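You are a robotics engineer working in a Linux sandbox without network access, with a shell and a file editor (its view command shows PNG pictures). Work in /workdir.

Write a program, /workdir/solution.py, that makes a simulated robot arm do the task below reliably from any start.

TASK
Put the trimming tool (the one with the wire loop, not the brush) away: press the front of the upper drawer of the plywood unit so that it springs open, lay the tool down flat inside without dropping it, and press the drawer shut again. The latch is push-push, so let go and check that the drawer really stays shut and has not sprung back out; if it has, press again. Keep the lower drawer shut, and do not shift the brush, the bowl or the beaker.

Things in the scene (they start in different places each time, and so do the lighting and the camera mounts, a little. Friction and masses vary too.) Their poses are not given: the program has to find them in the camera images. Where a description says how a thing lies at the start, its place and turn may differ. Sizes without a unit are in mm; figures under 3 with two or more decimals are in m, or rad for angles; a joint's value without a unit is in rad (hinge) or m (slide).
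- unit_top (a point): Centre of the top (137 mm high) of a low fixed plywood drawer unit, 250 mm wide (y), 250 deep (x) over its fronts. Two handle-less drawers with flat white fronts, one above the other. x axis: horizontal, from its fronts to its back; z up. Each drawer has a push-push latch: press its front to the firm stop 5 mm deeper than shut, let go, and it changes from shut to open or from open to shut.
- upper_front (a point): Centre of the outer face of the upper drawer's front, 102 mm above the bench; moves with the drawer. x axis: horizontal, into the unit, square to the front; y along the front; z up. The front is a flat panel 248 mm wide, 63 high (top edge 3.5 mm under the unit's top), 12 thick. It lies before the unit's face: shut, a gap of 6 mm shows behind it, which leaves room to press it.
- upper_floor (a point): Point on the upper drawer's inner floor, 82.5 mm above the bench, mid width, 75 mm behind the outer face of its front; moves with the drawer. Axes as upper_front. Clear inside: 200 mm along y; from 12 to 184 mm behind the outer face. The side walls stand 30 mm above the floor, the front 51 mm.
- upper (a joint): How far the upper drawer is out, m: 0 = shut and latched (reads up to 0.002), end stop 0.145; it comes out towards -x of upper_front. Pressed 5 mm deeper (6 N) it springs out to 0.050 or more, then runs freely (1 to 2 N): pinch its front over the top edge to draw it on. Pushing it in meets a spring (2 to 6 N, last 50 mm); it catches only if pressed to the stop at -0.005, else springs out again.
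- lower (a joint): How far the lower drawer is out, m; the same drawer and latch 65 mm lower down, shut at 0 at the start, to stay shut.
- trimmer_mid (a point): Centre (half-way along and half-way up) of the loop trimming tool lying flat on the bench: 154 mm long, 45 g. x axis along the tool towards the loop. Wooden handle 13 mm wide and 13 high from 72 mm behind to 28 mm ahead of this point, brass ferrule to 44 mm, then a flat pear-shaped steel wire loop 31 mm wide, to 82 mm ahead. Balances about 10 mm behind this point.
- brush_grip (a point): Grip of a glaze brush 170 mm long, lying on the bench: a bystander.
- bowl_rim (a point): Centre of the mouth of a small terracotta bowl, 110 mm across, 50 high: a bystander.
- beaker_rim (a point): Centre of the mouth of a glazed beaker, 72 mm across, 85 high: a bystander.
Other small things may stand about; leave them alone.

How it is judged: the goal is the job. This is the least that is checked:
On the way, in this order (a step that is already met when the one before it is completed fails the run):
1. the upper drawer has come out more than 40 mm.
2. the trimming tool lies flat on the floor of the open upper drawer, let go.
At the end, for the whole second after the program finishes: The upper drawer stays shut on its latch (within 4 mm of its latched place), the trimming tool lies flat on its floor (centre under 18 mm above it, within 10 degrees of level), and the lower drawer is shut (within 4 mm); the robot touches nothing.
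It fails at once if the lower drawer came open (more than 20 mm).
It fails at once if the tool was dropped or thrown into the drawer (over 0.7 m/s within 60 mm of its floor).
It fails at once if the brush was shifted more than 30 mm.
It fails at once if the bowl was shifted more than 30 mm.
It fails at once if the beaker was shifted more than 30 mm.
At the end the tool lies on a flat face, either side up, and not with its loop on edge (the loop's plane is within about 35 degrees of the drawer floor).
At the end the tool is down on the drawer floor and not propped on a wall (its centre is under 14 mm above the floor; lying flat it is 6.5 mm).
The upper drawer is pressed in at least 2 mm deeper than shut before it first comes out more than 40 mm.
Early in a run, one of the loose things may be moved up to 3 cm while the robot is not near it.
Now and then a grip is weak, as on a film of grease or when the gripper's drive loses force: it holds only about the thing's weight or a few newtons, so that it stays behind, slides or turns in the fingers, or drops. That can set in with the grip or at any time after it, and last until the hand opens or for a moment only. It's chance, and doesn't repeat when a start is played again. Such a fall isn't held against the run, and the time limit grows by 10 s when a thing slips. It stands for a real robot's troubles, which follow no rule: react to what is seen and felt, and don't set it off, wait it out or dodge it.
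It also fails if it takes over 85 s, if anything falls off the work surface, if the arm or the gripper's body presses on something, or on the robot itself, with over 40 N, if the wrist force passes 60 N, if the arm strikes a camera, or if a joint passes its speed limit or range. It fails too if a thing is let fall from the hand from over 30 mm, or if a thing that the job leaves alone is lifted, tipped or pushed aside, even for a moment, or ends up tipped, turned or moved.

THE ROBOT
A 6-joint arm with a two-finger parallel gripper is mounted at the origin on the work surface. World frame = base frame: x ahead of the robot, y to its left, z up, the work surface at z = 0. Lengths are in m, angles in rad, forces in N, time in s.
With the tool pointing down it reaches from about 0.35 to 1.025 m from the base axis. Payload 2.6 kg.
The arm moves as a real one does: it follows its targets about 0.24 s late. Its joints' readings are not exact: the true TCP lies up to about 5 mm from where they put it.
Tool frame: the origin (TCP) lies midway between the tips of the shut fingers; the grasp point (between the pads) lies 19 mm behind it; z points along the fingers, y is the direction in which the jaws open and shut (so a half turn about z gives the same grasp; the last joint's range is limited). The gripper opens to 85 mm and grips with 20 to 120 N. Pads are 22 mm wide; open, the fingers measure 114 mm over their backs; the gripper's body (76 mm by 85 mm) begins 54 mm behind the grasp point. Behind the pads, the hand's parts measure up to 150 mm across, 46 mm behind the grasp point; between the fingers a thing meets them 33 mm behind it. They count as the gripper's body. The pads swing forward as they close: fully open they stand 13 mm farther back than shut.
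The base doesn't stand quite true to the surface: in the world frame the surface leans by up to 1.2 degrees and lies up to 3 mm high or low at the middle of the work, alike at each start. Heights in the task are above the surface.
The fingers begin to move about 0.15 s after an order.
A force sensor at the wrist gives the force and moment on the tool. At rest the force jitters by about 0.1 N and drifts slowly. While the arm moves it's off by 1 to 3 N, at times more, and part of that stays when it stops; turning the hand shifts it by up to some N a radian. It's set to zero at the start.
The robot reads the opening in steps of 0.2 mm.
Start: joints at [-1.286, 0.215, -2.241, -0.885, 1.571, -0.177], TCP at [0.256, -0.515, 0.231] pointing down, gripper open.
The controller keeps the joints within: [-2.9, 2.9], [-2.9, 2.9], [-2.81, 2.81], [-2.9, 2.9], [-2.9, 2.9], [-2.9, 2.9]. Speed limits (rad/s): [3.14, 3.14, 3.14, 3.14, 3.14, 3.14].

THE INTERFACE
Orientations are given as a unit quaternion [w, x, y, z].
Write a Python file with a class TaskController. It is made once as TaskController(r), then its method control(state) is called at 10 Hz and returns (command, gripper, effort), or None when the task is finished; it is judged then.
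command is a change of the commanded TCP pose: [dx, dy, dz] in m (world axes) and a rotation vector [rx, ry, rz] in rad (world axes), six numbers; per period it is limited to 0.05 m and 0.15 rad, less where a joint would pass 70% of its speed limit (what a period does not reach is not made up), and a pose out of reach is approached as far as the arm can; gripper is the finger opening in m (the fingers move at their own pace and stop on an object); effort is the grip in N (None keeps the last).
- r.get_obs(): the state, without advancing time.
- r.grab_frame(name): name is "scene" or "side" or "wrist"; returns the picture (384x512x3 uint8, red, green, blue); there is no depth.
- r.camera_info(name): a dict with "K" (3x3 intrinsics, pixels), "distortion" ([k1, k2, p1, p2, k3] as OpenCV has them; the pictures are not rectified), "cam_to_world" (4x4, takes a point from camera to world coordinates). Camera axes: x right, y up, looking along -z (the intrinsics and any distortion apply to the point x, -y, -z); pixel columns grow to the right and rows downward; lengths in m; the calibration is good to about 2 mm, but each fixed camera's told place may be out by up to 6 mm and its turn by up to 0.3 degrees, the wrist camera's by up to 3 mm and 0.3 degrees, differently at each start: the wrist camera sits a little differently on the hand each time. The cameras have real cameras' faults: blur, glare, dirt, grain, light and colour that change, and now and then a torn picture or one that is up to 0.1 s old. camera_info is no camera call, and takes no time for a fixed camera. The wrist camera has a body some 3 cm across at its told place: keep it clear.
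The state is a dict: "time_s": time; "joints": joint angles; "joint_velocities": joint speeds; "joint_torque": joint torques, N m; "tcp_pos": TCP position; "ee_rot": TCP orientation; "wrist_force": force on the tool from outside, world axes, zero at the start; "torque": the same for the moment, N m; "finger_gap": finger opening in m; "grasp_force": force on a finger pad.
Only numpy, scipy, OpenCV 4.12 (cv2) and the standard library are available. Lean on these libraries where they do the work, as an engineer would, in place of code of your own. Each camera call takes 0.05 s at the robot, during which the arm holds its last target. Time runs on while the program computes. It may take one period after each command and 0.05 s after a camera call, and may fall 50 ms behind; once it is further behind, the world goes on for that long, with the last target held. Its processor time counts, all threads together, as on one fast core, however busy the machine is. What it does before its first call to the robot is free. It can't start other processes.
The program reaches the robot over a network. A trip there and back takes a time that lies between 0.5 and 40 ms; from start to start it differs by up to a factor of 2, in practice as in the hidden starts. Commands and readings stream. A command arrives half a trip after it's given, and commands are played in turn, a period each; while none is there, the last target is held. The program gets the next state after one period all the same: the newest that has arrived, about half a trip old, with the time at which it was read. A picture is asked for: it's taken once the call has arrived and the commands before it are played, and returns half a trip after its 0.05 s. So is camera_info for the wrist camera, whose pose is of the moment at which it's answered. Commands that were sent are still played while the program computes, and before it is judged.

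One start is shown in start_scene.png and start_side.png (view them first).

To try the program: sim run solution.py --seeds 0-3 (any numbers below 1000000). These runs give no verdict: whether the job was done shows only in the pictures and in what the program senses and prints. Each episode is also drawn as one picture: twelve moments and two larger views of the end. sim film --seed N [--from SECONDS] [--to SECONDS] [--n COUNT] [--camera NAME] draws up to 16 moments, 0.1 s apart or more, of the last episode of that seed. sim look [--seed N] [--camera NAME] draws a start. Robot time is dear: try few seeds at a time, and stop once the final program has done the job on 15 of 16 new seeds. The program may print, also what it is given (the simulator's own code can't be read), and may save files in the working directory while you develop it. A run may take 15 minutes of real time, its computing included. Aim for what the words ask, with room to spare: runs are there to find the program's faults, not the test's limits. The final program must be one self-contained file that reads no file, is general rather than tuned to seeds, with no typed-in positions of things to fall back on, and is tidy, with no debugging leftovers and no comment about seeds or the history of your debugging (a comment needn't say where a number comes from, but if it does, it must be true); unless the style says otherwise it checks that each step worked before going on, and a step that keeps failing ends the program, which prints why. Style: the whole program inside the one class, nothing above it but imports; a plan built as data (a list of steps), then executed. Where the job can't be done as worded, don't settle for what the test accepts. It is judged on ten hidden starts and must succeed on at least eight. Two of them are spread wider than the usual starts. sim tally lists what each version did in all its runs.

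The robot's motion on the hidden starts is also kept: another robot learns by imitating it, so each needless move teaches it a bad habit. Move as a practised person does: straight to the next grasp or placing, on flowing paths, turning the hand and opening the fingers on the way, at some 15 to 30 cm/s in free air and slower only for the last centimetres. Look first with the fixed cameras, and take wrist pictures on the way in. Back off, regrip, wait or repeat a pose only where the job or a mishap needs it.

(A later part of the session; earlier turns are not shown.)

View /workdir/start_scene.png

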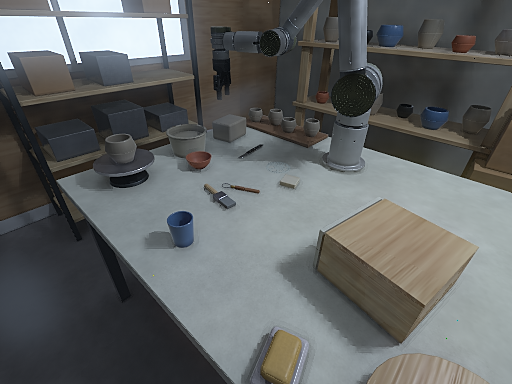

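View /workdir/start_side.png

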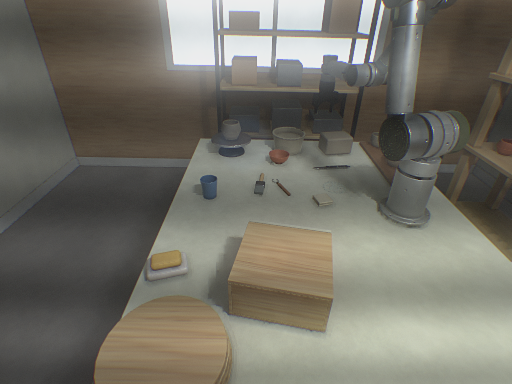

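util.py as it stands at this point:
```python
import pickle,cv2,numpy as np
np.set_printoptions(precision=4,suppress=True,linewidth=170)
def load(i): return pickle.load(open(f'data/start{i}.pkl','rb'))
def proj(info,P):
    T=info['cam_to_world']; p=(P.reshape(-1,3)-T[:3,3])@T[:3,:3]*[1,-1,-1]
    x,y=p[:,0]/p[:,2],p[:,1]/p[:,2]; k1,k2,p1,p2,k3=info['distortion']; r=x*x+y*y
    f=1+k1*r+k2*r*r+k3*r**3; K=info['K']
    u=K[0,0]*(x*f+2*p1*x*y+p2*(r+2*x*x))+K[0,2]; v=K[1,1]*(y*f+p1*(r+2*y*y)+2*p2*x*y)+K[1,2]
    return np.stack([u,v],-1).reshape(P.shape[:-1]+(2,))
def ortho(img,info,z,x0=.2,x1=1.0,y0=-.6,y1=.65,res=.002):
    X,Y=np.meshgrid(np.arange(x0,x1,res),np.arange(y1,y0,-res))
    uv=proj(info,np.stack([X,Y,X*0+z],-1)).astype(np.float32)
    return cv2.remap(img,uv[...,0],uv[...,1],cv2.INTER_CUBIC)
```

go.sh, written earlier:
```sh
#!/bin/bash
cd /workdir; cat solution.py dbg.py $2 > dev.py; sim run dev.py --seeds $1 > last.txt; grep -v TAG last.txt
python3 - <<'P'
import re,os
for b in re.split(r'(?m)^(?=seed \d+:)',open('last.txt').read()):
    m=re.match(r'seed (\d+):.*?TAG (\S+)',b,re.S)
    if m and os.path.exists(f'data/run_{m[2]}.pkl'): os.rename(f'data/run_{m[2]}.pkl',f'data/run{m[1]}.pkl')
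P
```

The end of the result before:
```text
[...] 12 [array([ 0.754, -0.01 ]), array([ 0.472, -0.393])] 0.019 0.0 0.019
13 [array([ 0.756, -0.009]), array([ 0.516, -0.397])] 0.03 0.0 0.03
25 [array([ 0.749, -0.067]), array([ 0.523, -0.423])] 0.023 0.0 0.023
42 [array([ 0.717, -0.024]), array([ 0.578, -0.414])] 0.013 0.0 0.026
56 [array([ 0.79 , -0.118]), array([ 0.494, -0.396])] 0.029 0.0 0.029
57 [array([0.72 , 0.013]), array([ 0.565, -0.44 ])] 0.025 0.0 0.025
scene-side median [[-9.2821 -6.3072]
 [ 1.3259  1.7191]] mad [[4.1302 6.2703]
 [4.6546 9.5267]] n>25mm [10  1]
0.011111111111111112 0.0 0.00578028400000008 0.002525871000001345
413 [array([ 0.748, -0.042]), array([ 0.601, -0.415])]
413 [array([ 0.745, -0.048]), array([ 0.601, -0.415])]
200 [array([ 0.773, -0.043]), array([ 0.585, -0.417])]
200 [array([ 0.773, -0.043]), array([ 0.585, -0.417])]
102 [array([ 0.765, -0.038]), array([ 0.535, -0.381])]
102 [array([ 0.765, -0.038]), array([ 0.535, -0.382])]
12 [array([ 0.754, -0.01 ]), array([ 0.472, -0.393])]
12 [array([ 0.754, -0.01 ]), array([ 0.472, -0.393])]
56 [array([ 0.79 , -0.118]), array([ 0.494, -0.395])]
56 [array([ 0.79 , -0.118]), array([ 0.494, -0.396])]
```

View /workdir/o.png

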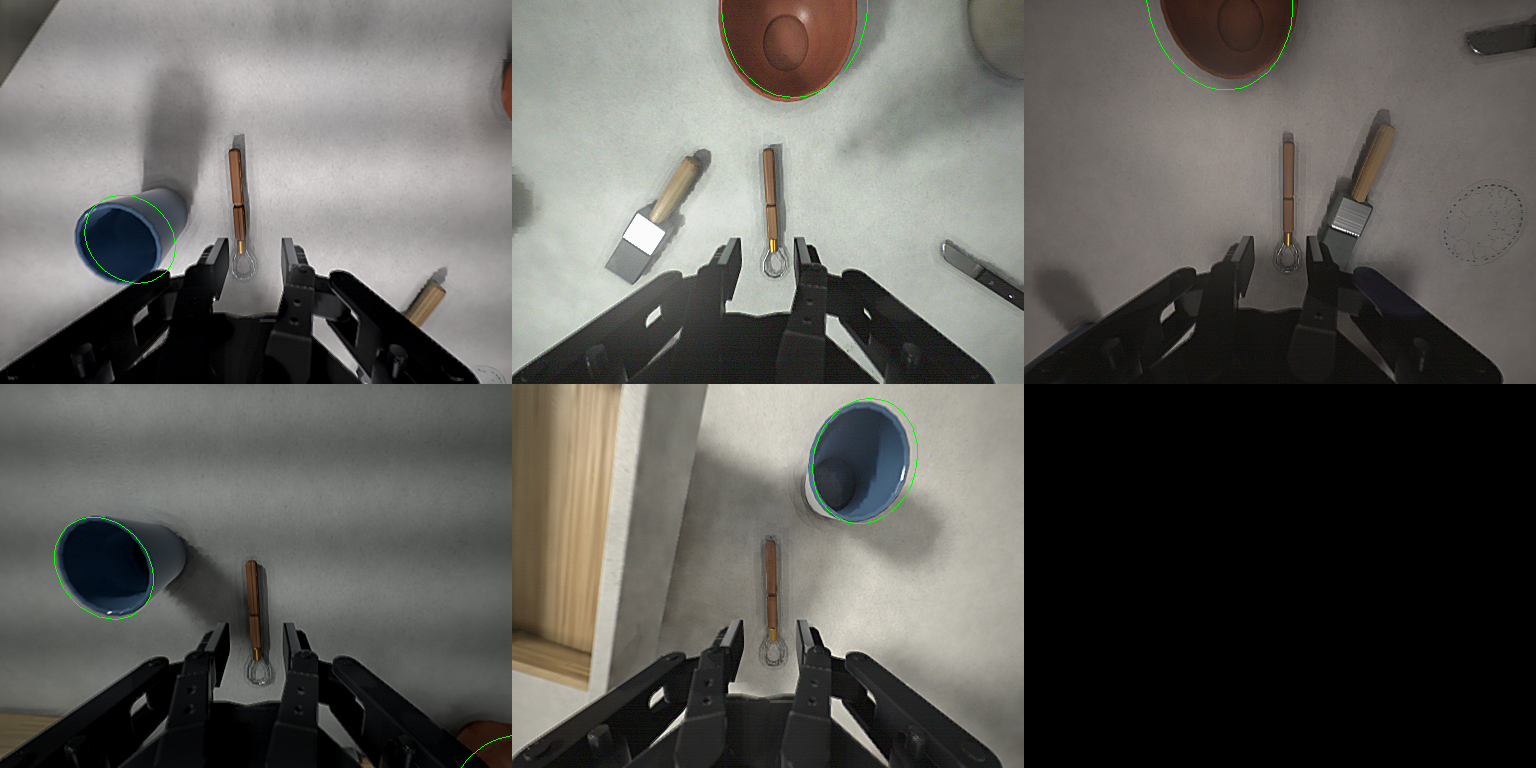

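```bash
cd /workdir && ./go.sh 413,42,12; sim tally | tail -4
```

```text
seed 413: ran (26.61 s, 0.23 s of it while the program computed)
  peaks (forces smoothed over 0.04 s; joint_speed as a share of its limit): {'wrist_N': 36.87, 'joint_speed': 0.21}
  printed:
    0.0 > survey out=0.000
       tool 0.0 ([0.6767, -0.1239, 0.0036], 138.6, 0.76, [-0.288, -0.258, 0.006])
    0.4 > press open out=0.000
       stop at [ -7.5   0.5 110.7] shift 1.2
       out 0.048
       tool 0.0 None
    6.5 > draw out out=0.048
    8.7 > pick tool out=0.132
       tool 0.0 ([0.6903, -0.1014, 0.0036], 140.9, 0.92, [-0.264, -0.266, 0.006])
       touch at 9.7 mm vs expected; pos [ 0.7223 -0.126   0.0038] z0 -0.0029
    12.7 > lay tool in out=0.132
    13.2 s, lay tool in: the tool has slipped from the fingers
    13.2 > find tool out=0.132
       tool 0.0 ([0.6939, -0.0959, 0.0036], 140.1, 0.89, [-0.258, -0.268, 0.006])
       tool 0.0825 None
       tool 0.137 None
    13.9 > pick tool out=0.132
       tool 0.0 ([0.6934, -0.0954, 0.0036], 140.2, 0.89, [-0.258, -0.267, 0.006])
       touch at 9.5 mm vs expected; pos [ 0.7248 -0.1205  0.0036] z0 -0.0029
    16.3 > lay tool in out=0.132
       touch at 0.2 mm vs expected; pos [0.5187 0.1595 0.0828] z0 -0.0029
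       tool 0.0825 ([0.4828, 0.1687, 0.0861], 166.3, 0.8, [-0.05, -0.001, 0.089])
    20.8 > press shut out=0.132
       stop at [ -7.4  -0.3 111. ] shift 0.0
       out 0.000
    Done after 25.3 s: the tool is in the drawer and the drawer stays shut.
seed 42: ran (22.98 s, 1.16 s of it while the program computed)
  peaks (forces smoothed over 0.04 s; joint_speed as a share of its limit): {'wrist_N': 13.21, 'joint_speed': 0.19}
  printed:
    0.0 > survey out=0.000
       tool 0.0 ([0.5614, -0.305, 0.0059], 330.2, 0.77, [-0.462, 0.037, 0.006])
    0.5 > press open out=0.000
       stop at [-7.5e+00  1.0e-01  1.1e+02] shift -2.3
       out 0.048
       tool 0.0 ([0.5712, -0.3255, 0.0059], 330.0, 0.77, [-0.482, 0.03, 0.006])
    6.3 > draw out out=0.048
    8.6 > pick tool out=0.132
       tool 0.0 None
       tool 0.0 None
    11.5 s, pick tool: the tool is not where it was taken to be
    11.5 > find tool out=0.132
       tool 0.0 None
       tool 0.0825 None
       tool 0.137 None
       tool 0.0 ([0.5714, -0.3253, 0.0059], 329.0, 0.76, [-0.481, 0.029, 0.006])
       tool 0.0825 None
       tool 0.137 None
    12.7 > pick tool out=0.132
       tool 0.0 None
       tool 0.0 None
    14.1 s, pick tool: the tool is not where it was taken to be
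    14.1 > find tool out=0.132
       tool 0.0 None
       tool 0.0825 None
       tool 0.137 None
       tool 0.0 ([0.5714, -0.3251, 0.0059], 329.0, 0.76, [-0.481, 0.029, 0.006])
       tool 0.0825 None
       tool 0.137 None
    15.2 > pick tool out=0.132
       tool 0.0 None
       tool 0.0 None
    16.6 s, pick tool: the tool is not where it was taken to be
    16.6 > find tool out=0.132
       tool 0.0 None
       tool 0.0825 None
       tool 0.137 None
       tool 0.0 ([0.5713, -0.3251, 0.0059], 329.1, 0.76, [-0.481, 0.029, 0.006])
       tool 0.0825 None
       tool 0.137 None
    17.8 > pick tool out=0.132
       tool 0.0 None
       tool 0.0 None
    19.1 s, pick tool: the tool is not where it was taken to be
    19.1 > find tool out=0.132
       tool 0.0 None
       tool 0.0825 None
       tool 0.137 None
       tool 0.0 ([0.5714, -0.3252, 0.0059], 330.3, 0.76, [-0.481, 0.029, 0.006])
       tool 0.0825 None
       tool 0.137 None
    20.3 > pick tool out=0.132
       tool 0.0 None
       tool 0.0 None
    21.6 s, pick tool: the tool is not where it was taken to be
    Giving up: 'pick tool' failed 5 times.
seed 12: ran (23.27 s, 0.19 s of it while the program computed)
  peaks (forces smoothed over 0.04 s; joint_speed as a share of its limit): {'wrist_N': 24.97, 'joint_speed': 0.3}
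  printed:
    0.0 > survey out=0.000
       tool 0.0 ([0.6878, -0.118, 0.0052], 175.2, 0.74, [-0.215, -0.3, 0.007])
    0.5 > press open out=0.000
       stop at [ -7.5   0.9 109.1] shift -4.1
       out 0.049
       tool 0.0 None
    6.0 > draw out out=0.049
    8.1 > pick tool out=0.132
       tool 0.0 ([0.6663, -0.1071, 0.0052], 176.1, 0.96, [-0.204, -0.277, 0.007])
       touch at 1.2 mm vs expected; pos [ 0.676  -0.1064 -0.0031] z0 -0.0013
    12.4 > lay tool in out=0.132
       touch at -2.4 mm vs expected; pos [0.4278 0.0917 0.0775] z0 -0.0013
       tool 0.0825 ([0.4168, 0.0851, 0.0877], 169.9, 0.89, [-0.058, 0.002, 0.089])
    17.4 > press shut out=0.132
       stop at [ -7.5   1.4 109.9] shift 0.0
       out 0.000
    Done after 22.0 s: the tool is in the drawer and the drawer stays shut.
seed 12 drawn, picture: /workdir/pics/film_145_12.png
seed 42 drawn, picture: /workdir/pics/film_145_42.png
seed 413 drawn, picture: /workdir/pics/film_145_413.png
3 run
version 18, solution.py: 16 runs, on seeds 400-415; peak wrist force 25 N, highest fall 0 mm, largest shift of a thing to be left alone 10 mm
version 19, dev.py: 1 runs, on seeds 413; peak wrist force 23 N, highest fall 0 mm, largest shift of a thing to be left alone 10 mm
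version 20, dev.py: 3 runs, on seeds 12,42,413; peak wrist force 37 N, highest fall 0 mm, largest shift of a thing to be left alone 0 mm
The program as it stands hasn't run.
```

```bash
cd /workdir && cat pics.py dbg.py t1.py show.py; python3 pics.py 42 6
```

View /workdir/pics/film_145_42.png

```text
import sys
from util import *
ims=[]
for sd in sys.argv[1].split(','):
    d=pickle.load(open(f'data/run{sd}.pkl','rb')); n=0
    for t,cur,name,raw,v in d['pics']:
        if name=='wrist' and (len(sys.argv)<4 or any(k in cur for k in sys.argv[3].split(','))):
            im=raw.copy(); cv2.putText(im,f'{sd} {t:.1f} {cur}',(5,375),0,.6,(255,0,255),2); ims.append(im); n+=1
            if n>=int(sys.argv[2]): break
while len(ims)%4: ims.append(ims[0]*0)
cv2.imwrite('o.png',np.vstack([np.hstack(ims[j:j+4]) for j in range(0,len(ims),4)])[...,::-1])

import pickle as _pk
_Base=TaskController
class TaskController(_Base):
    def __init__(s,r):
        super().__init__(r); s.LOG=[]; s.PICS=[]; s.cur=''
        s.plan=[(n,s._wrap(n,a),*x) for n,a,*x in s.plan]
    def _wrap(s,n,a):
        def f():
            s.cur=n; print(f'{s.time:.1f} > {n} out={getattr(s,"out",0):.3f}'); return (yield from a())
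        return f
    def channels(s,p,b): s._raw=p; return _Base.channels(p,b)
    def look(s,n):
        v=super().look(n); s.PICS.append((s.time,s.cur,n,s._raw,{k:x for k,x in v.items() if k!='image'}))
        if n=='scene' and not hasattr(s,'tag'): s.tag='%.4f_%.4f'%tuple(v['cam_to_world'][:2,3]); print('TAG',s.tag)
        return v
    def find_tool(s,views,level,*a,**k):
        t=super().find_tool(views,level,*a,**k)
        print('   tool',level,None if t is None else (t['centre'].round(4).tolist(),round(float(np.degrees(t['yaw'])),1),round(float(t['score']),2),s.local(t['centre']).round(3).tolist())); return t
    def touch_down(s,lo,**k):
        yield from super().touch_down(lo,**k); print(f'   touch at {(s.position[2]-lo-.015)*1e3:.1f} mm vs expected; pos',s.position.round(4),'z0',s.origin[2].round(4))
    def press(s):
        o=s.origin.copy(); yield from super().press(); print('   stop at',(s.local(s.position)*1e3).round(1),'shift',((s.origin-o)@s.inward*1e3).round(1))
    def measure_out(s,v):
        o=super().measure_out(v); print(f'   out {o:.3f}'); return o
    def control(s,st):
        try: c=super().control(st)
        except Exception:
            import traceback; print(traceback.format_exc()); c=None
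        s.LOG.append((st,s.cur,s.goal.copy(),s.yaw,s.droop.copy(),s.opening))
        if c is None or np.linalg.norm(st["wrist_force"])>17:
            _pk.dump(dict(log=s.LOG,pics=s.PICS,origin=s.origin,inward=s.inward,unit_yaw=s.unit_yaw,mount=s.wrist_mount),open(f'/workdir/data/run_{s.tag}.pkl','wb'))
        return c
from util import *
from solution import TaskController as T
c=T(None); c.DEBUG=True; c.out=0
def mk(v,im):
    v=dict(v,image=c.channels(im,1.3 if 'hand' in v else .8)); v['neutral']=c.neutral(v['image']); return v
if __name__=='__main__':
  for i in range(60):
    d=load(i)
    vs=[mk(d[n+'_i'],d[n][0]) for n in ('scene','side')]
    c.find_unit(vs); out=[]
    for v in vs:
        r=c.find_tool([v],0); f=sorted(c.fits)[::-1]; out.append((f[0],[x[:2] for x in f[1:2]]))
    print(i,out)
import sys
from util import *
d=pickle.load(open(f'data/run{sys.argv[1]}.pkl','rb')); a,b=map(float,sys.argv[2:4])
M=np.c_[d['inward'],np.cross([0,0,1],d['inward']),[0,0,1]]
for st,cur,g,yaw,dr,op in d['log']:
    if a<=st['time_s']<=b: print(f"{st['time_s']:.2f} {cur[:8]:8} g",((g-d['origin'])@M*1e3).round(1),'p',((st['tcp_pos']-d['origin'])@M*1e3).round(1),'dr',(dr*1e3).round(1),'F',(st['wrist_force']@M).round(1),f"op {op*1e3:.0f} gap {st['finger_gap']*1e3:.1f} gf {st['grasp_force']:.1f}")
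```

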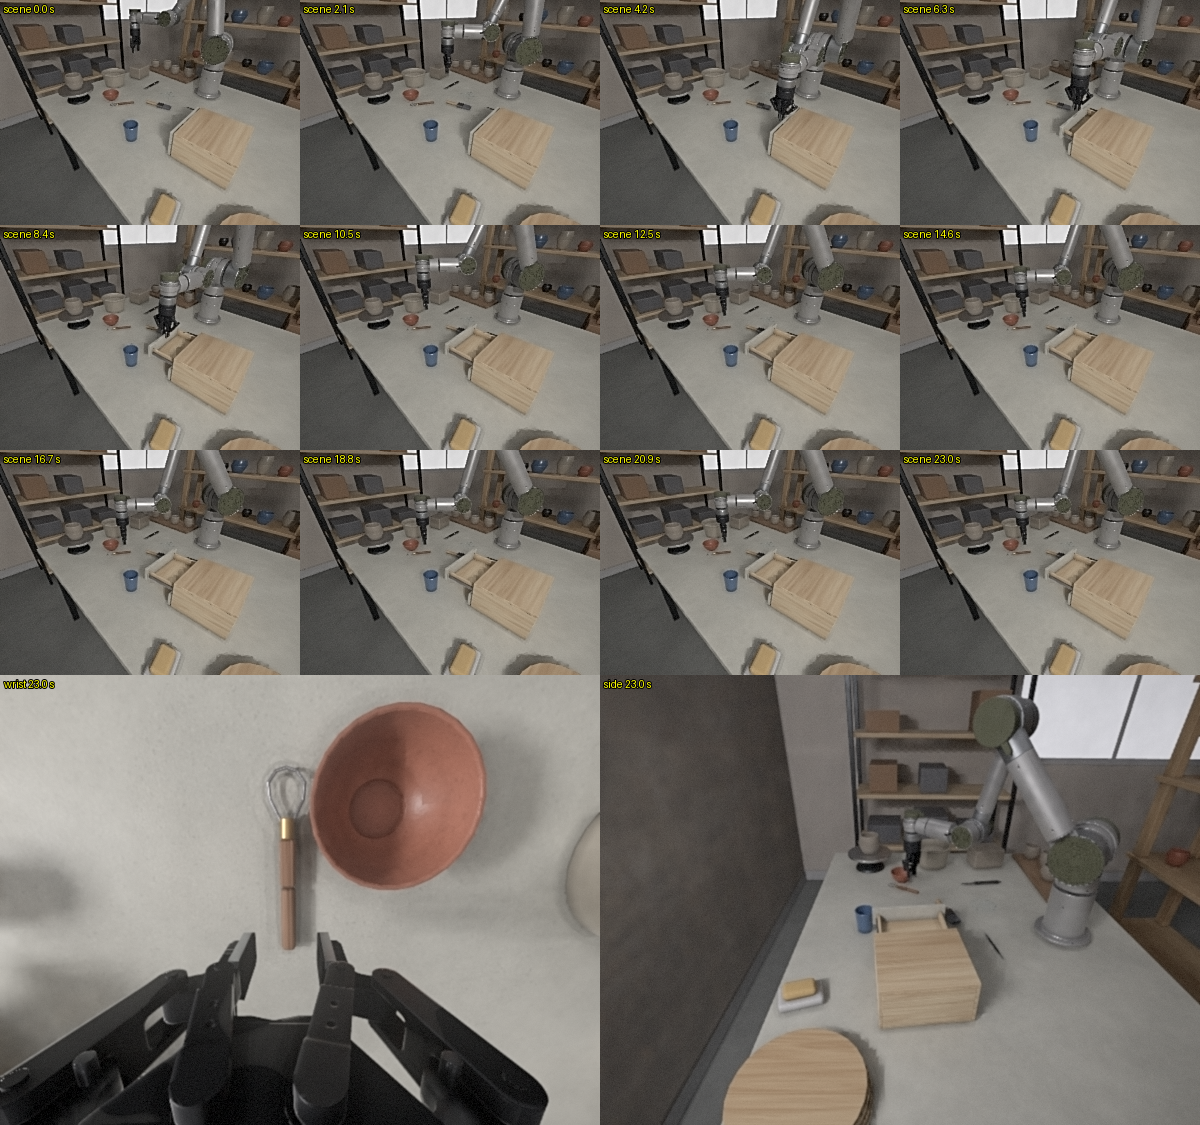

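```bash
cd /workdir && cat > t11.py <<'P'
from t1 import *
d=pickle.load(open('data/run42.pkl','rb')); c.wrist_mount=d['mount']; c.origin,c.inward,c.unit_yaw=d['origin'],d['inward'],d['unit_yaw']; c.out=.132
ft=c.fit_template
def f(v,n,p,facing=None):
    r=ft(v,n,p,facing); print('    ',n,p.round(3),round(r[0],2),r[1].round(3),'shaft',c.match(v,n,r[1][None],True).round(2)); return r
c.fit_template=f
for p in d['pics'][:9]:
    if p[2]=='wrist' and p[1]!='press open':
        print(p[:3]); print(c.find_tool([mk(p[4],p[3])],0,np.array([.571,-.325,0]),.68))
P
python3 t11.py; python3 show.py 413 11 13.4; ls data | grep run | wc -l
```

```bash
cd /workdir && sim film --seed 413 --from 11 --to 17 --n 16 --camera wrist
```

```text
(10.8333, 'pick tool', 'wrist')
     on bench [ 0.6   -0.383  0.006  2.63 ] 0.43 [ 0.575 -0.372  0.006  2.63 ] shaft [0.45]
     on bench [ 0.554 -0.313  0.006  2.603] 0.64 [ 0.569 -0.321  0.006  5.757] shaft [0.89]
None
(11.2333, 'pick tool', 'wrist')
     on bench [ 0.585 -0.377  0.006  2.885] 0.41 [ 0.565 -0.373  0.006  2.861] shaft [0.45]
     on bench [ 0.554 -0.312  0.006  2.613] 0.62 [ 0.569 -0.321  0.006  5.754] shaft [0.9]
None
(12.425, 'find tool', 'wrist')
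     on bench [ 0.582 -0.379  0.006  2.904] 0.41 [ 0.563 -0.374  0.006  2.88 ] shaft [0.44]
     on bench [ 0.554 -0.312  0.006  2.605] 0.64 [ 0.569 -0.321  0.006  5.759] shaft [0.91]
None
11.08 pick too g [-282.4 -299.4   32.5] p [-294.6 -273.    67.4] dr [-0.7 -4.4  4.5] F [-0.6  0.5  0.4] op 38 gap 38.0 gf 0.0
11.18 pick too g [-281.6 -301.8   20.7] p [-292.5 -281.1   58.9] dr [-0.3 -4.9  4.5] F [-0.5 -0.1  0.3] op 38 gap 38.0 gf 0.0
11.28 pick too g [-281.6 -301.8   12.9] p [-289.  -289.7   49.9] dr [ 0.1 -5.2  4.5] F [-0.4 -0.6  0.2] op 38 gap 38.0 gf 0.0
11.38 pick too g [-281.6 -301.8    9.7] p [-285.2 -295.7   38.7] dr [ 0.4 -5.2  4.3] F [-0.2 -0.  -0.4] op 38 gap 38.0 gf 0.0
11.48 pick too g [-281.6 -301.8    8.9] p [-282.6 -298.8   27.1] dr [ 0.4 -5.   3.9] F [-0.6 -0.2 -0.4] op 38 gap 38.0 gf 0.0
11.58 pick too g [-281.6 -301.8    8.1] p [-281.2 -300.2   18.2] dr [ 0.2 -4.7  3.5] F [-0.2 -0.2 -0.4] op 38 gap 38.0 gf 0.0
11.68 pick too g [-281.6 -301.8    7.3] p [-280.7 -300.9   13. ] dr [ 0.1 -4.4  3.3] F [-0.2  0.1 -0.5] op 38 gap 38.0 gf 0.0
11.78 pick too g [-281.6 -301.8    6.5] p [-280.6 -301.8   10.8] dr [ 0.3 -4.3  3.6] F [-0.7  0.  -0.2] op 38 gap 38.0 gf 0.0
11.88 pick too g [-281.6 -301.8    5.7] p [-280.7 -302.4    9.8] dr [ 0.6 -4.2  4. ] F [-0.4  0.  -0.3] op 38 gap 38.0 gf 0.0
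11.98 pick too g [-281.6 -301.8    4.9] p [-280.7 -302.7    8.9] dr [ 0.9 -4.1  4.2] F [-0.5  0.1 -0.1] op 38 gap 38.0 gf 0.0
12.08 pick too g [-281.6 -301.8    4.1] p [-280.7 -302.6    7.7] dr [ 1.  -4.   4.2] F [-0.4  0.1 -0.1] op 38 gap 38.0 gf 0.0
12.18 pick too g [-281.6 -301.8    8. ] p [-280.7 -302.5    6.7] dr [ 1.  -4.   4.2] F [-0.5  1.3  3.2] op 0 gap 38.0 gf 1.7
12.28 pick too g [-281.6 -301.8    8. ] p [-280.7 -302.6    6.5] dr [ 1.  -4.   4.2] F [-0.8  7.6 10.8] op 0 gap 38.0 gf 5.5
12.38 pick too g [-281.6 -301.8    8. ] p [-281.2 -302.6    6.3] dr [ 1.  -4.   4.2] F [-4.3 15.6 15.9] op 0 gap 36.7 gf 8.1
12.48 pick too g [-281.6 -301.8    8. ] p [-282.4 -302.7    5.8] dr [ 1.  -4.   4.2] F [-12.7   2.6   5.9] op 0 gap 22.2 gf 3.6
12.58 pick too g [-281.6 -301.8    8. ] p [-279.9 -302.8    6.3] dr [ 1.  -4.   4.2] F [ 0.9 -0.   0.4] op 0 gap 12.6 gf 36.7
12.68 lay tool g [-281.6 -301.8   11. ] p [-280.9 -302.9    6.3] dr [ 1.5 -3.8  3.7] F [-1.4  0.   2.2] op 0 gap 12.4 gf 37.3
12.78 lay tool g [-281.6 -301.8   19.7] p [-280.3 -302.7    6.1] dr [ 1.8 -3.5  3.2] F [ 0.4 -0.4  3. ] op 0 gap 11.5 gf 47.0
12.88 lay tool g [-281.6 -301.8   34.4] p [-280.6 -302.2    6.5] dr [ 1.8 -3.3  2.8] F [-0.4  0.1 -0.6] op 0 gap 13.0 gf 2.5
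12.98 lay tool g [-281.6 -301.8   55. ] p [-280.4 -301.8    9.8] dr [ 1.7 -3.1  3. ] F [-0.2 -0.1 -0.7] op 0 gap 13.0 gf 2.2
13.08 lay tool g [-281.6 -301.8   80.8] p [-280.6 -301.2   16.8] dr [ 1.6 -3.   3.2] F [-0.3  0.2 -1.4] op 0 gap 13.0 gf 1.3
13.18 find too g [-281.6 -301.8   91.4] p [-281.3 -301.3   29. ] dr [ 1.5 -3.   3.5] F [-0.6  0.  -0.6] op 38 gap 1.3 gf 0.0
13.28 find too g [-281.6 -301.8   97.7] p [-281.8 -301.7   46.2] dr [ 1.5 -3.   3.8] F [-0.8  0.3 -0.7] op 38 gap 0.0 gf 0.0
13.38 find too g [-281.6 -301.8  100. ] p [-282.1 -303.1   66.8] dr [ 1.7 -3.1  4.1] F [-0.7  0.1  1. ] op 38 gap 1.3 gf 0.0
30
```

```text
picture: /workdir/pics/part_2_413.png
```

```bash
cd /workdir && python3 - <<'P'
from util import *
from scipy.spatial.transform import Rotation as R
d=pickle.load(open('data/run413.pkl','rb'))
for st,cur,g,yaw,dr,op in d['log']:
    if np.linalg.norm(st['wrist_force'])>9: print(round(st['time_s'],2),cur,st['wrist_force'].round(1),R.from_quat(st['ee_rot'],scalar_first=True).as_matrix()[:,2].round(2))
P
python3 show.py 413 15.4 16.6; python3 show.py 12 11.6 12.7
```

View /workdir/pics/part_2_413.png

```text
5.23 press open [ -6.1 -10.8   3.1] [-0.   -0.01 -1.  ]
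5.33 press open [ -9.  -13.6   5.8] [-0.   -0.01 -1.  ]
5.43 press open [-10.  -14.2   6.9] [-0.   -0.01 -1.  ]
5.53 press open [-10.6 -13.    7. ] [-0.   -0.01 -1.  ]
7.7 draw out [-3.1 -1.7  9.5] [ 0.  0. -1.]
12.28 pick tool [-7.6  1.  10.8] [ 0.16  0.2  -0.97]
12.38 pick tool [-16.2  -0.5  15.9] [ 0.16  0.2  -0.97]
12.48 pick tool [ -5.5 -11.7   5.9] [ 0.16  0.19 -0.97]
15.82 pick tool [-8.1  1.2 10.8] [ 0.17  0.2  -0.97]
15.93 pick tool [-14.4   2.6  18.7] [ 0.17  0.2  -0.97]
16.02 pick tool [-23.8   1.6  25.3] [ 0.17  0.19 -0.97]
16.12 pick tool [ -8.1 -11.3  15.1] [ 0.17  0.19 -0.97]
19.73 lay tool in [-3.1 -0.1  8.5] [ 0.  0. -1.]
23.71 press shut [  1.7 -10.2   1.8] [ 0.   -0.01 -1.  ]
23.81 press shut [ -1.9 -14.2   6.1] [ 0.   -0.01 -1.  ]
23.91 press shut [ -5.2 -17.9   9.8] [ 0.   -0.01 -1.  ]
24.01 press shut [ -6.1 -18.9  10.8] [ 0.   -0.01 -1.  ]
24.11 press shut [ -6.4 -17.9  10.8] [ 0.   -0.01 -1.  ]
15.43 pick too g [-275.5 -303.2    5.7] p [-274.8 -303.8   11. ] dr [ 1.1 -3.9  3.9] F [-0.2  0.4  0.2] op 38 gap 38.0 gf 0.0
15.53 pick too g [-275.5 -303.2    4.9] p [-274.8 -303.9    9.7] dr [ 1.3 -3.9  4.2] F [-0.1  0.1 -0. ] op 38 gap 38.0 gf 0.0
15.62 pick too g [-275.5 -303.2    4.1] p [-274.8 -303.7    8.2] dr [ 1.3 -3.7  4.3] F [-0.3  0.  -0.3] op 38 gap 38.0 gf 0.0
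15.72 pick too g [-275.5 -303.2    3.3] p [-274.8 -303.4    6.8] dr [ 1.3 -3.6  4.2] F [-0.4  0.2  0.3] op 38 gap 38.0 gf 0.4
15.82 pick too g [-275.5 -303.2    7.8] p [-274.8 -303.6    6.5] dr [ 1.3 -3.6  4.2] F [-0.7  8.2 10.8] op 0 gap 38.0 gf 5.6
15.93 pick too g [-275.5 -303.2    7.8] p [-274.8 -303.7    6.3] dr [ 1.3 -3.6  4.2] F [-0.8 14.6 18.7] op 0 gap 38.0 gf 9.5
16.02 pick too g [-275.5 -303.2    7.8] p [-275.3 -303.6    6.2] dr [ 1.3 -3.6  4.2] F [-3.9 23.5 25.3] op 0 gap 36.7 gf 12.7
16.12 pick too g [-275.5 -303.2    7.8] p [-278.6 -304.5    5.5] dr [ 1.3 -3.6  4.2] F [-12.8   5.3  15.1] op 0 gap 22.4 gf 8.8
16.23 pick too g [-275.5 -303.2    7.8] p [-275.  -304.1    5.8] dr [ 1.3 -3.6  4.2] F [ 1.2 -0.9  2.6] op 0 gap 12.6 gf 37.1
16.32 lay tool g [-275.5 -303.2   10.8] p [-276.2 -304.2    5.8] dr [ 1.7 -4.   3.5] F [-0.5 -0.1  3.7] op 0 gap 12.6 gf 37.4
16.43 lay tool g [-275.5 -303.2   19.4] p [-275.3 -303.9    5.8] dr [ 1.8 -3.8  3.1] F [-0.5 -0.2  2.9] op 0 gap 12.6 gf 37.3
16.52 lay tool g [-275.5 -303.2   34. ] p [-275.5 -303.3    6. ] dr [ 1.7 -3.8  2.7] F [-0.4  0.4 -1. ] op 0 gap 12.6 gf 36.8
11.60 pick too g [-202.5 -287.    -2.6] p [-201.2 -287.1    1.3] dr [ 1.4 -4.6  4.2] F [0.  0.4 0.6] op 38 gap 38.0 gf 0.0
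11.70 pick too g [-202.5 -287.    -3.4] p [-201.1 -286.7   -0.2] dr [ 1.3 -4.3  4.1] F [0.3 0.4 0.2] op 38 gap 38.0 gf 0.0
11.80 pick too g [-202.5 -287.    -4.2] p [-201.2 -286.4   -1.5] dr [ 1.2 -4.   3.9] F [0.1 0.4 0.2] op 38 gap 38.0 gf 0.0
11.90 pick too g [-202.5 -287.     2.7] p [-201.2 -286.5   -1.8] dr [ 1.2 -4.   3.9] F [ 0.8  8.  11.8] op 0 gap 38.0 gf 5.8
12.00 pick too g [-202.5 -287.     2.7] p [-201.2 -286.5   -1.8] dr [ 1.2 -4.   3.9] F [ 1.2 14.1 19. ] op 0 gap 38.0 gf 9.5
12.10 pick too g [-202.5 -287.     2.7] p [-202.  -286.7   -1.6] dr [ 1.2 -4.   3.9] F [-5.8 13.7 23. ] op 0 gap 35.7 gf 12.3
12.20 pick too g [-202.5 -287.     2.7] p [-203.1 -288.1   -0.4] dr [ 1.2 -4.   3.9] F [-4.8 -0.3 10.3] op 0 gap 21.1 gf 5.2
12.30 pick too g [-202.5 -287.     2.7] p [-201.4 -287.9   -0. ] dr [ 1.2 -4.   3.9] F [-1.2 -0.5  4.4] op 0 gap 11.7 gf 44.1
12.40 lay tool g [-202.5 -287.     5.8] p [-201.3 -287.7   -0. ] dr [ 1.5 -3.6  3. ] F [-0.8 -2.5  2.6] op 0 gap 11.7 gf 43.8
12.50 lay tool g [-202.5 -287.    14.6] p [-201.2 -286.7    0. ] dr [ 1.4 -3.2  2.4] F [-0.1 -0.8  1.4] op 0 gap 11.7 gf 43.1
12.60 lay tool g [-202.5 -287.    29.3] p [-201.  -285.4    0.6] dr [ 0.8 -2.8  2. ] F [ 0.2  0.6 -0.8] op 0 gap 11.7 gf 42.6
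12.70 lay tool g [-202.5 -287.    50. ] p [-201.1 -285.2    4.3] dr [ 0.5 -2.5  2.2] F [ 0.4  0.6 -1.4] op 0 gap 11.7 gf 42.6
```

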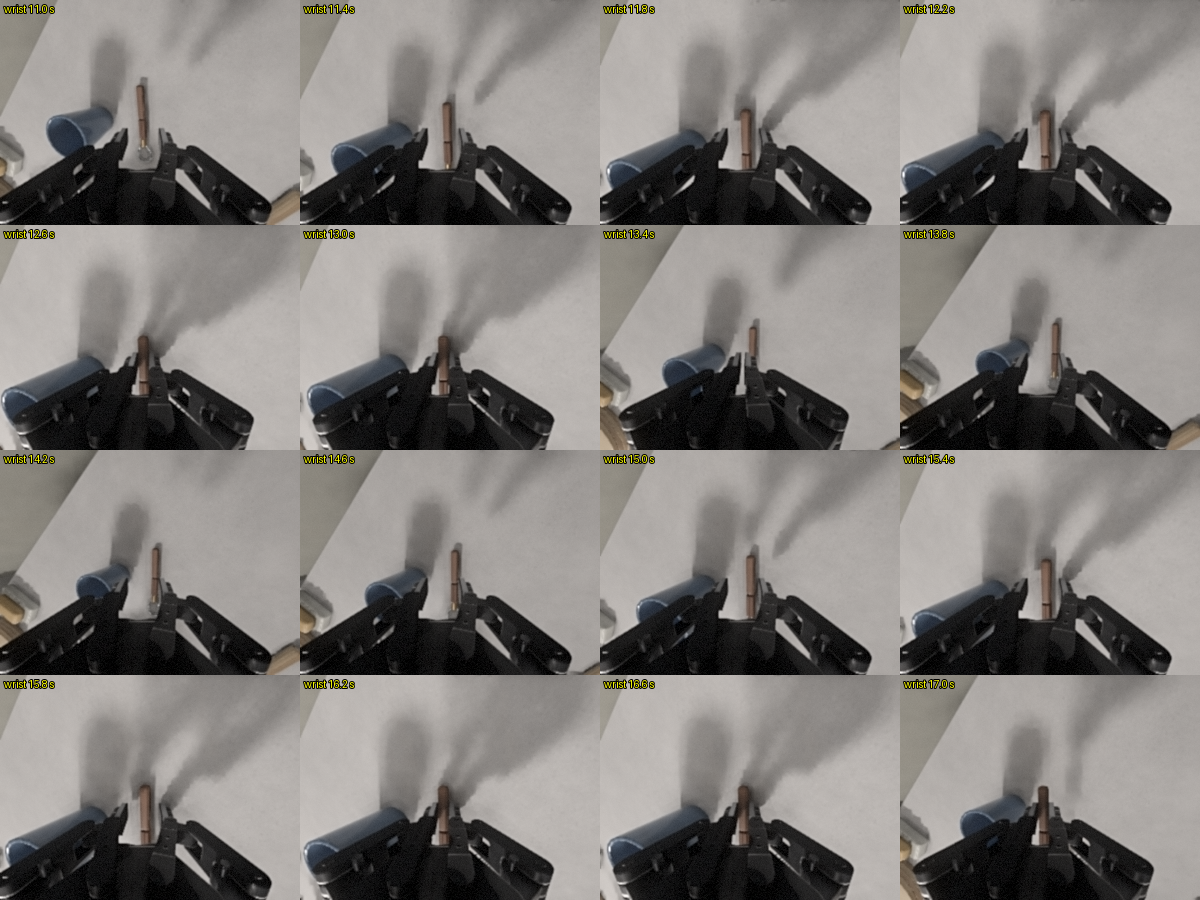

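```bash
cd /workdir && cat > t12.py <<'P'
from t1 import *
import glob
ft=c.fit_template; rec=[]
def f(v,n,p,facing=None):
    r=ft(v,n,p,facing)
    if n=='on bench': rec.append((r[0],c.match(v,n,r[1][None],True)[0],ft(v,'brush',p)[0],r[1]))
    return r
c.fit_template=f
R=[]
for i in range(60):
    d=load(i); vs=[mk(d[k+'_i'],d[k][0]) for k in ('scene','side')]; c.out=0; c.find_unit(vs); t=c.find_tool(vs,0)
    for v,k in zip(vs,('scene','side')):
        rec.clear(); c.find_tool([v],0)
        R+=[(k,i,0,np.linalg.norm(r[3][:3]-t['centre'])<.03,*r[:3]) for r in rec]
for fn in glob.glob('data/run[0-9]*.pkl'):
    d=pickle.load(open(fn,'rb'))
    if 'mount' not in d: continue
    c.wrist_mount=d['mount']; c.origin,c.inward,c.unit_yaw=d['origin'],d['inward'],d['unit_yaw']; c.out=.132
    for p in d['pics']:
        if p[2]=='wrist' and p[1] in('pick tool','find tool'):
            rec.clear(); c.find_tool([mk(p[4],p[3])],0)
            b=max([r[1] for r in rec],default=0)
            R+=[('wrist',fn[8:-4],round(p[0],1),r[1]==b and b>.75,*r[:3]) for r in rec]
for k in ('scene','side','wrist'):
    for tr in (1,0):
        A=[r for r in R if r[0]==k and r[3]==tr]; a=np.array([r[4:] for r in A])
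        print(k,'true' if tr else 'false',len(A),'whole',np.percentile(a[:,0],[0,5,50,95,100]).round(2),'shaft',np.percentile(a[:,1],[0,5,50,95,100]).round(2))
        for r in sorted(A,key=lambda r:r[4] if tr else -r[5])[:7]: print('     ',r[1:3],np.round(r[4:],2))
P
python3 t12.py
```

```text
scene true 59 whole [0.66 0.76 0.87 0.91 0.92] shaft [0.66 0.71 0.86 0.91 0.92]
      (44, 0) [0.66 0.69 0.48]
      (28, 0) [0.72 0.67 0.51]
      (45, 0) [0.73 0.66 0.52]
      (5, 0) [0.76 0.71 0.5 ]
      (48, 0) [0.77 0.71 0.56]
      (42, 0) [0.77 0.71 0.53]
      (32, 0) [0.78 0.74 0.54]
scene false 144 whole [-0.01  0.09  0.45  0.59  0.62] shaft [-0.01  0.11  0.41  0.52  0.61]
      (22, 0) [0.6  0.61 0.48]
      (14, 0) [0.61 0.59 0.83]
      (9, 0) [0.61 0.57 0.83]
      (40, 0) [0.6  0.56 0.7 ]
      (0, 0) [0.62 0.56 0.76]
      (7, 0) [0.6  0.53 0.8 ]
      (38, 0) [0.57 0.53 0.86]
side true 54 whole [0.49 0.7  0.81 0.88 0.9 ] shaft [0.41 0.66 0.79 0.87 0.9 ]
      (54, 0) [0.49 0.41 0.42]
      (42, 0) [0.69 0.62 0.53]
      (15, 0) [0.7  0.63 0.44]
      (58, 0) [0.71 0.67 0.41]
      (37, 0) [0.73 0.68 0.5 ]
      (48, 0) [0.73 0.68 0.5 ]
      (49, 0) [0.73 0.68 0.73]
side false 221 whole [-0.01  0.17  0.4   0.6   0.67] shaft [0.01 0.22 0.39 0.55 0.61]
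      (11, 0) [0.67 0.61 0.82]
      (53, 0) [0.61 0.59 0.84]
      (27, 0) [0.64 0.58 0.79]
      (27, 0) [0.6  0.57 0.5 ]
      (0, 0) [0.63 0.57 0.86]
      (10, 0) [0.55 0.57 0.5 ]
      (33, 0) [0.62 0.57 0.82]
wrist true 66 whole [0.59 0.63 0.91 0.95 0.96] shaft [0.79 0.87 0.91 0.95 0.96]
      ('42', 13.3) [0.59 0.88 0.66]
      ('42', 11.2) [0.6  0.9  0.66]
      ('42', 15.9) [0.61 0.91 0.66]
      ('42', 16.3) [0.62 0.9  0.66]
      ('42', 21.3) [0.63 0.9  0.66]
      ('42', 14.9) [0.63 0.9  0.65]
      ('42', 12.4) [0.63 0.91 0.66]
wrist false 56 whole [0.4  0.41 0.55 0.71 0.82] shaft [0.42 0.44 0.51 0.65 0.78]
      ('21', 10.6) [0.82 0.78 0.86]
      ('2', 22.1) [0.76 0.74 0.91]
      ('21', 17.8) [0.73 0.68 0.88]
      ('33', 22.3) [0.7  0.64 0.86]
      ('8', 11.5) [0.69 0.64 0.85]
      ('33', 17.6) [0.7  0.64 0.85]
      ('53', 3.0) [0.7  0.62 0.84]
```

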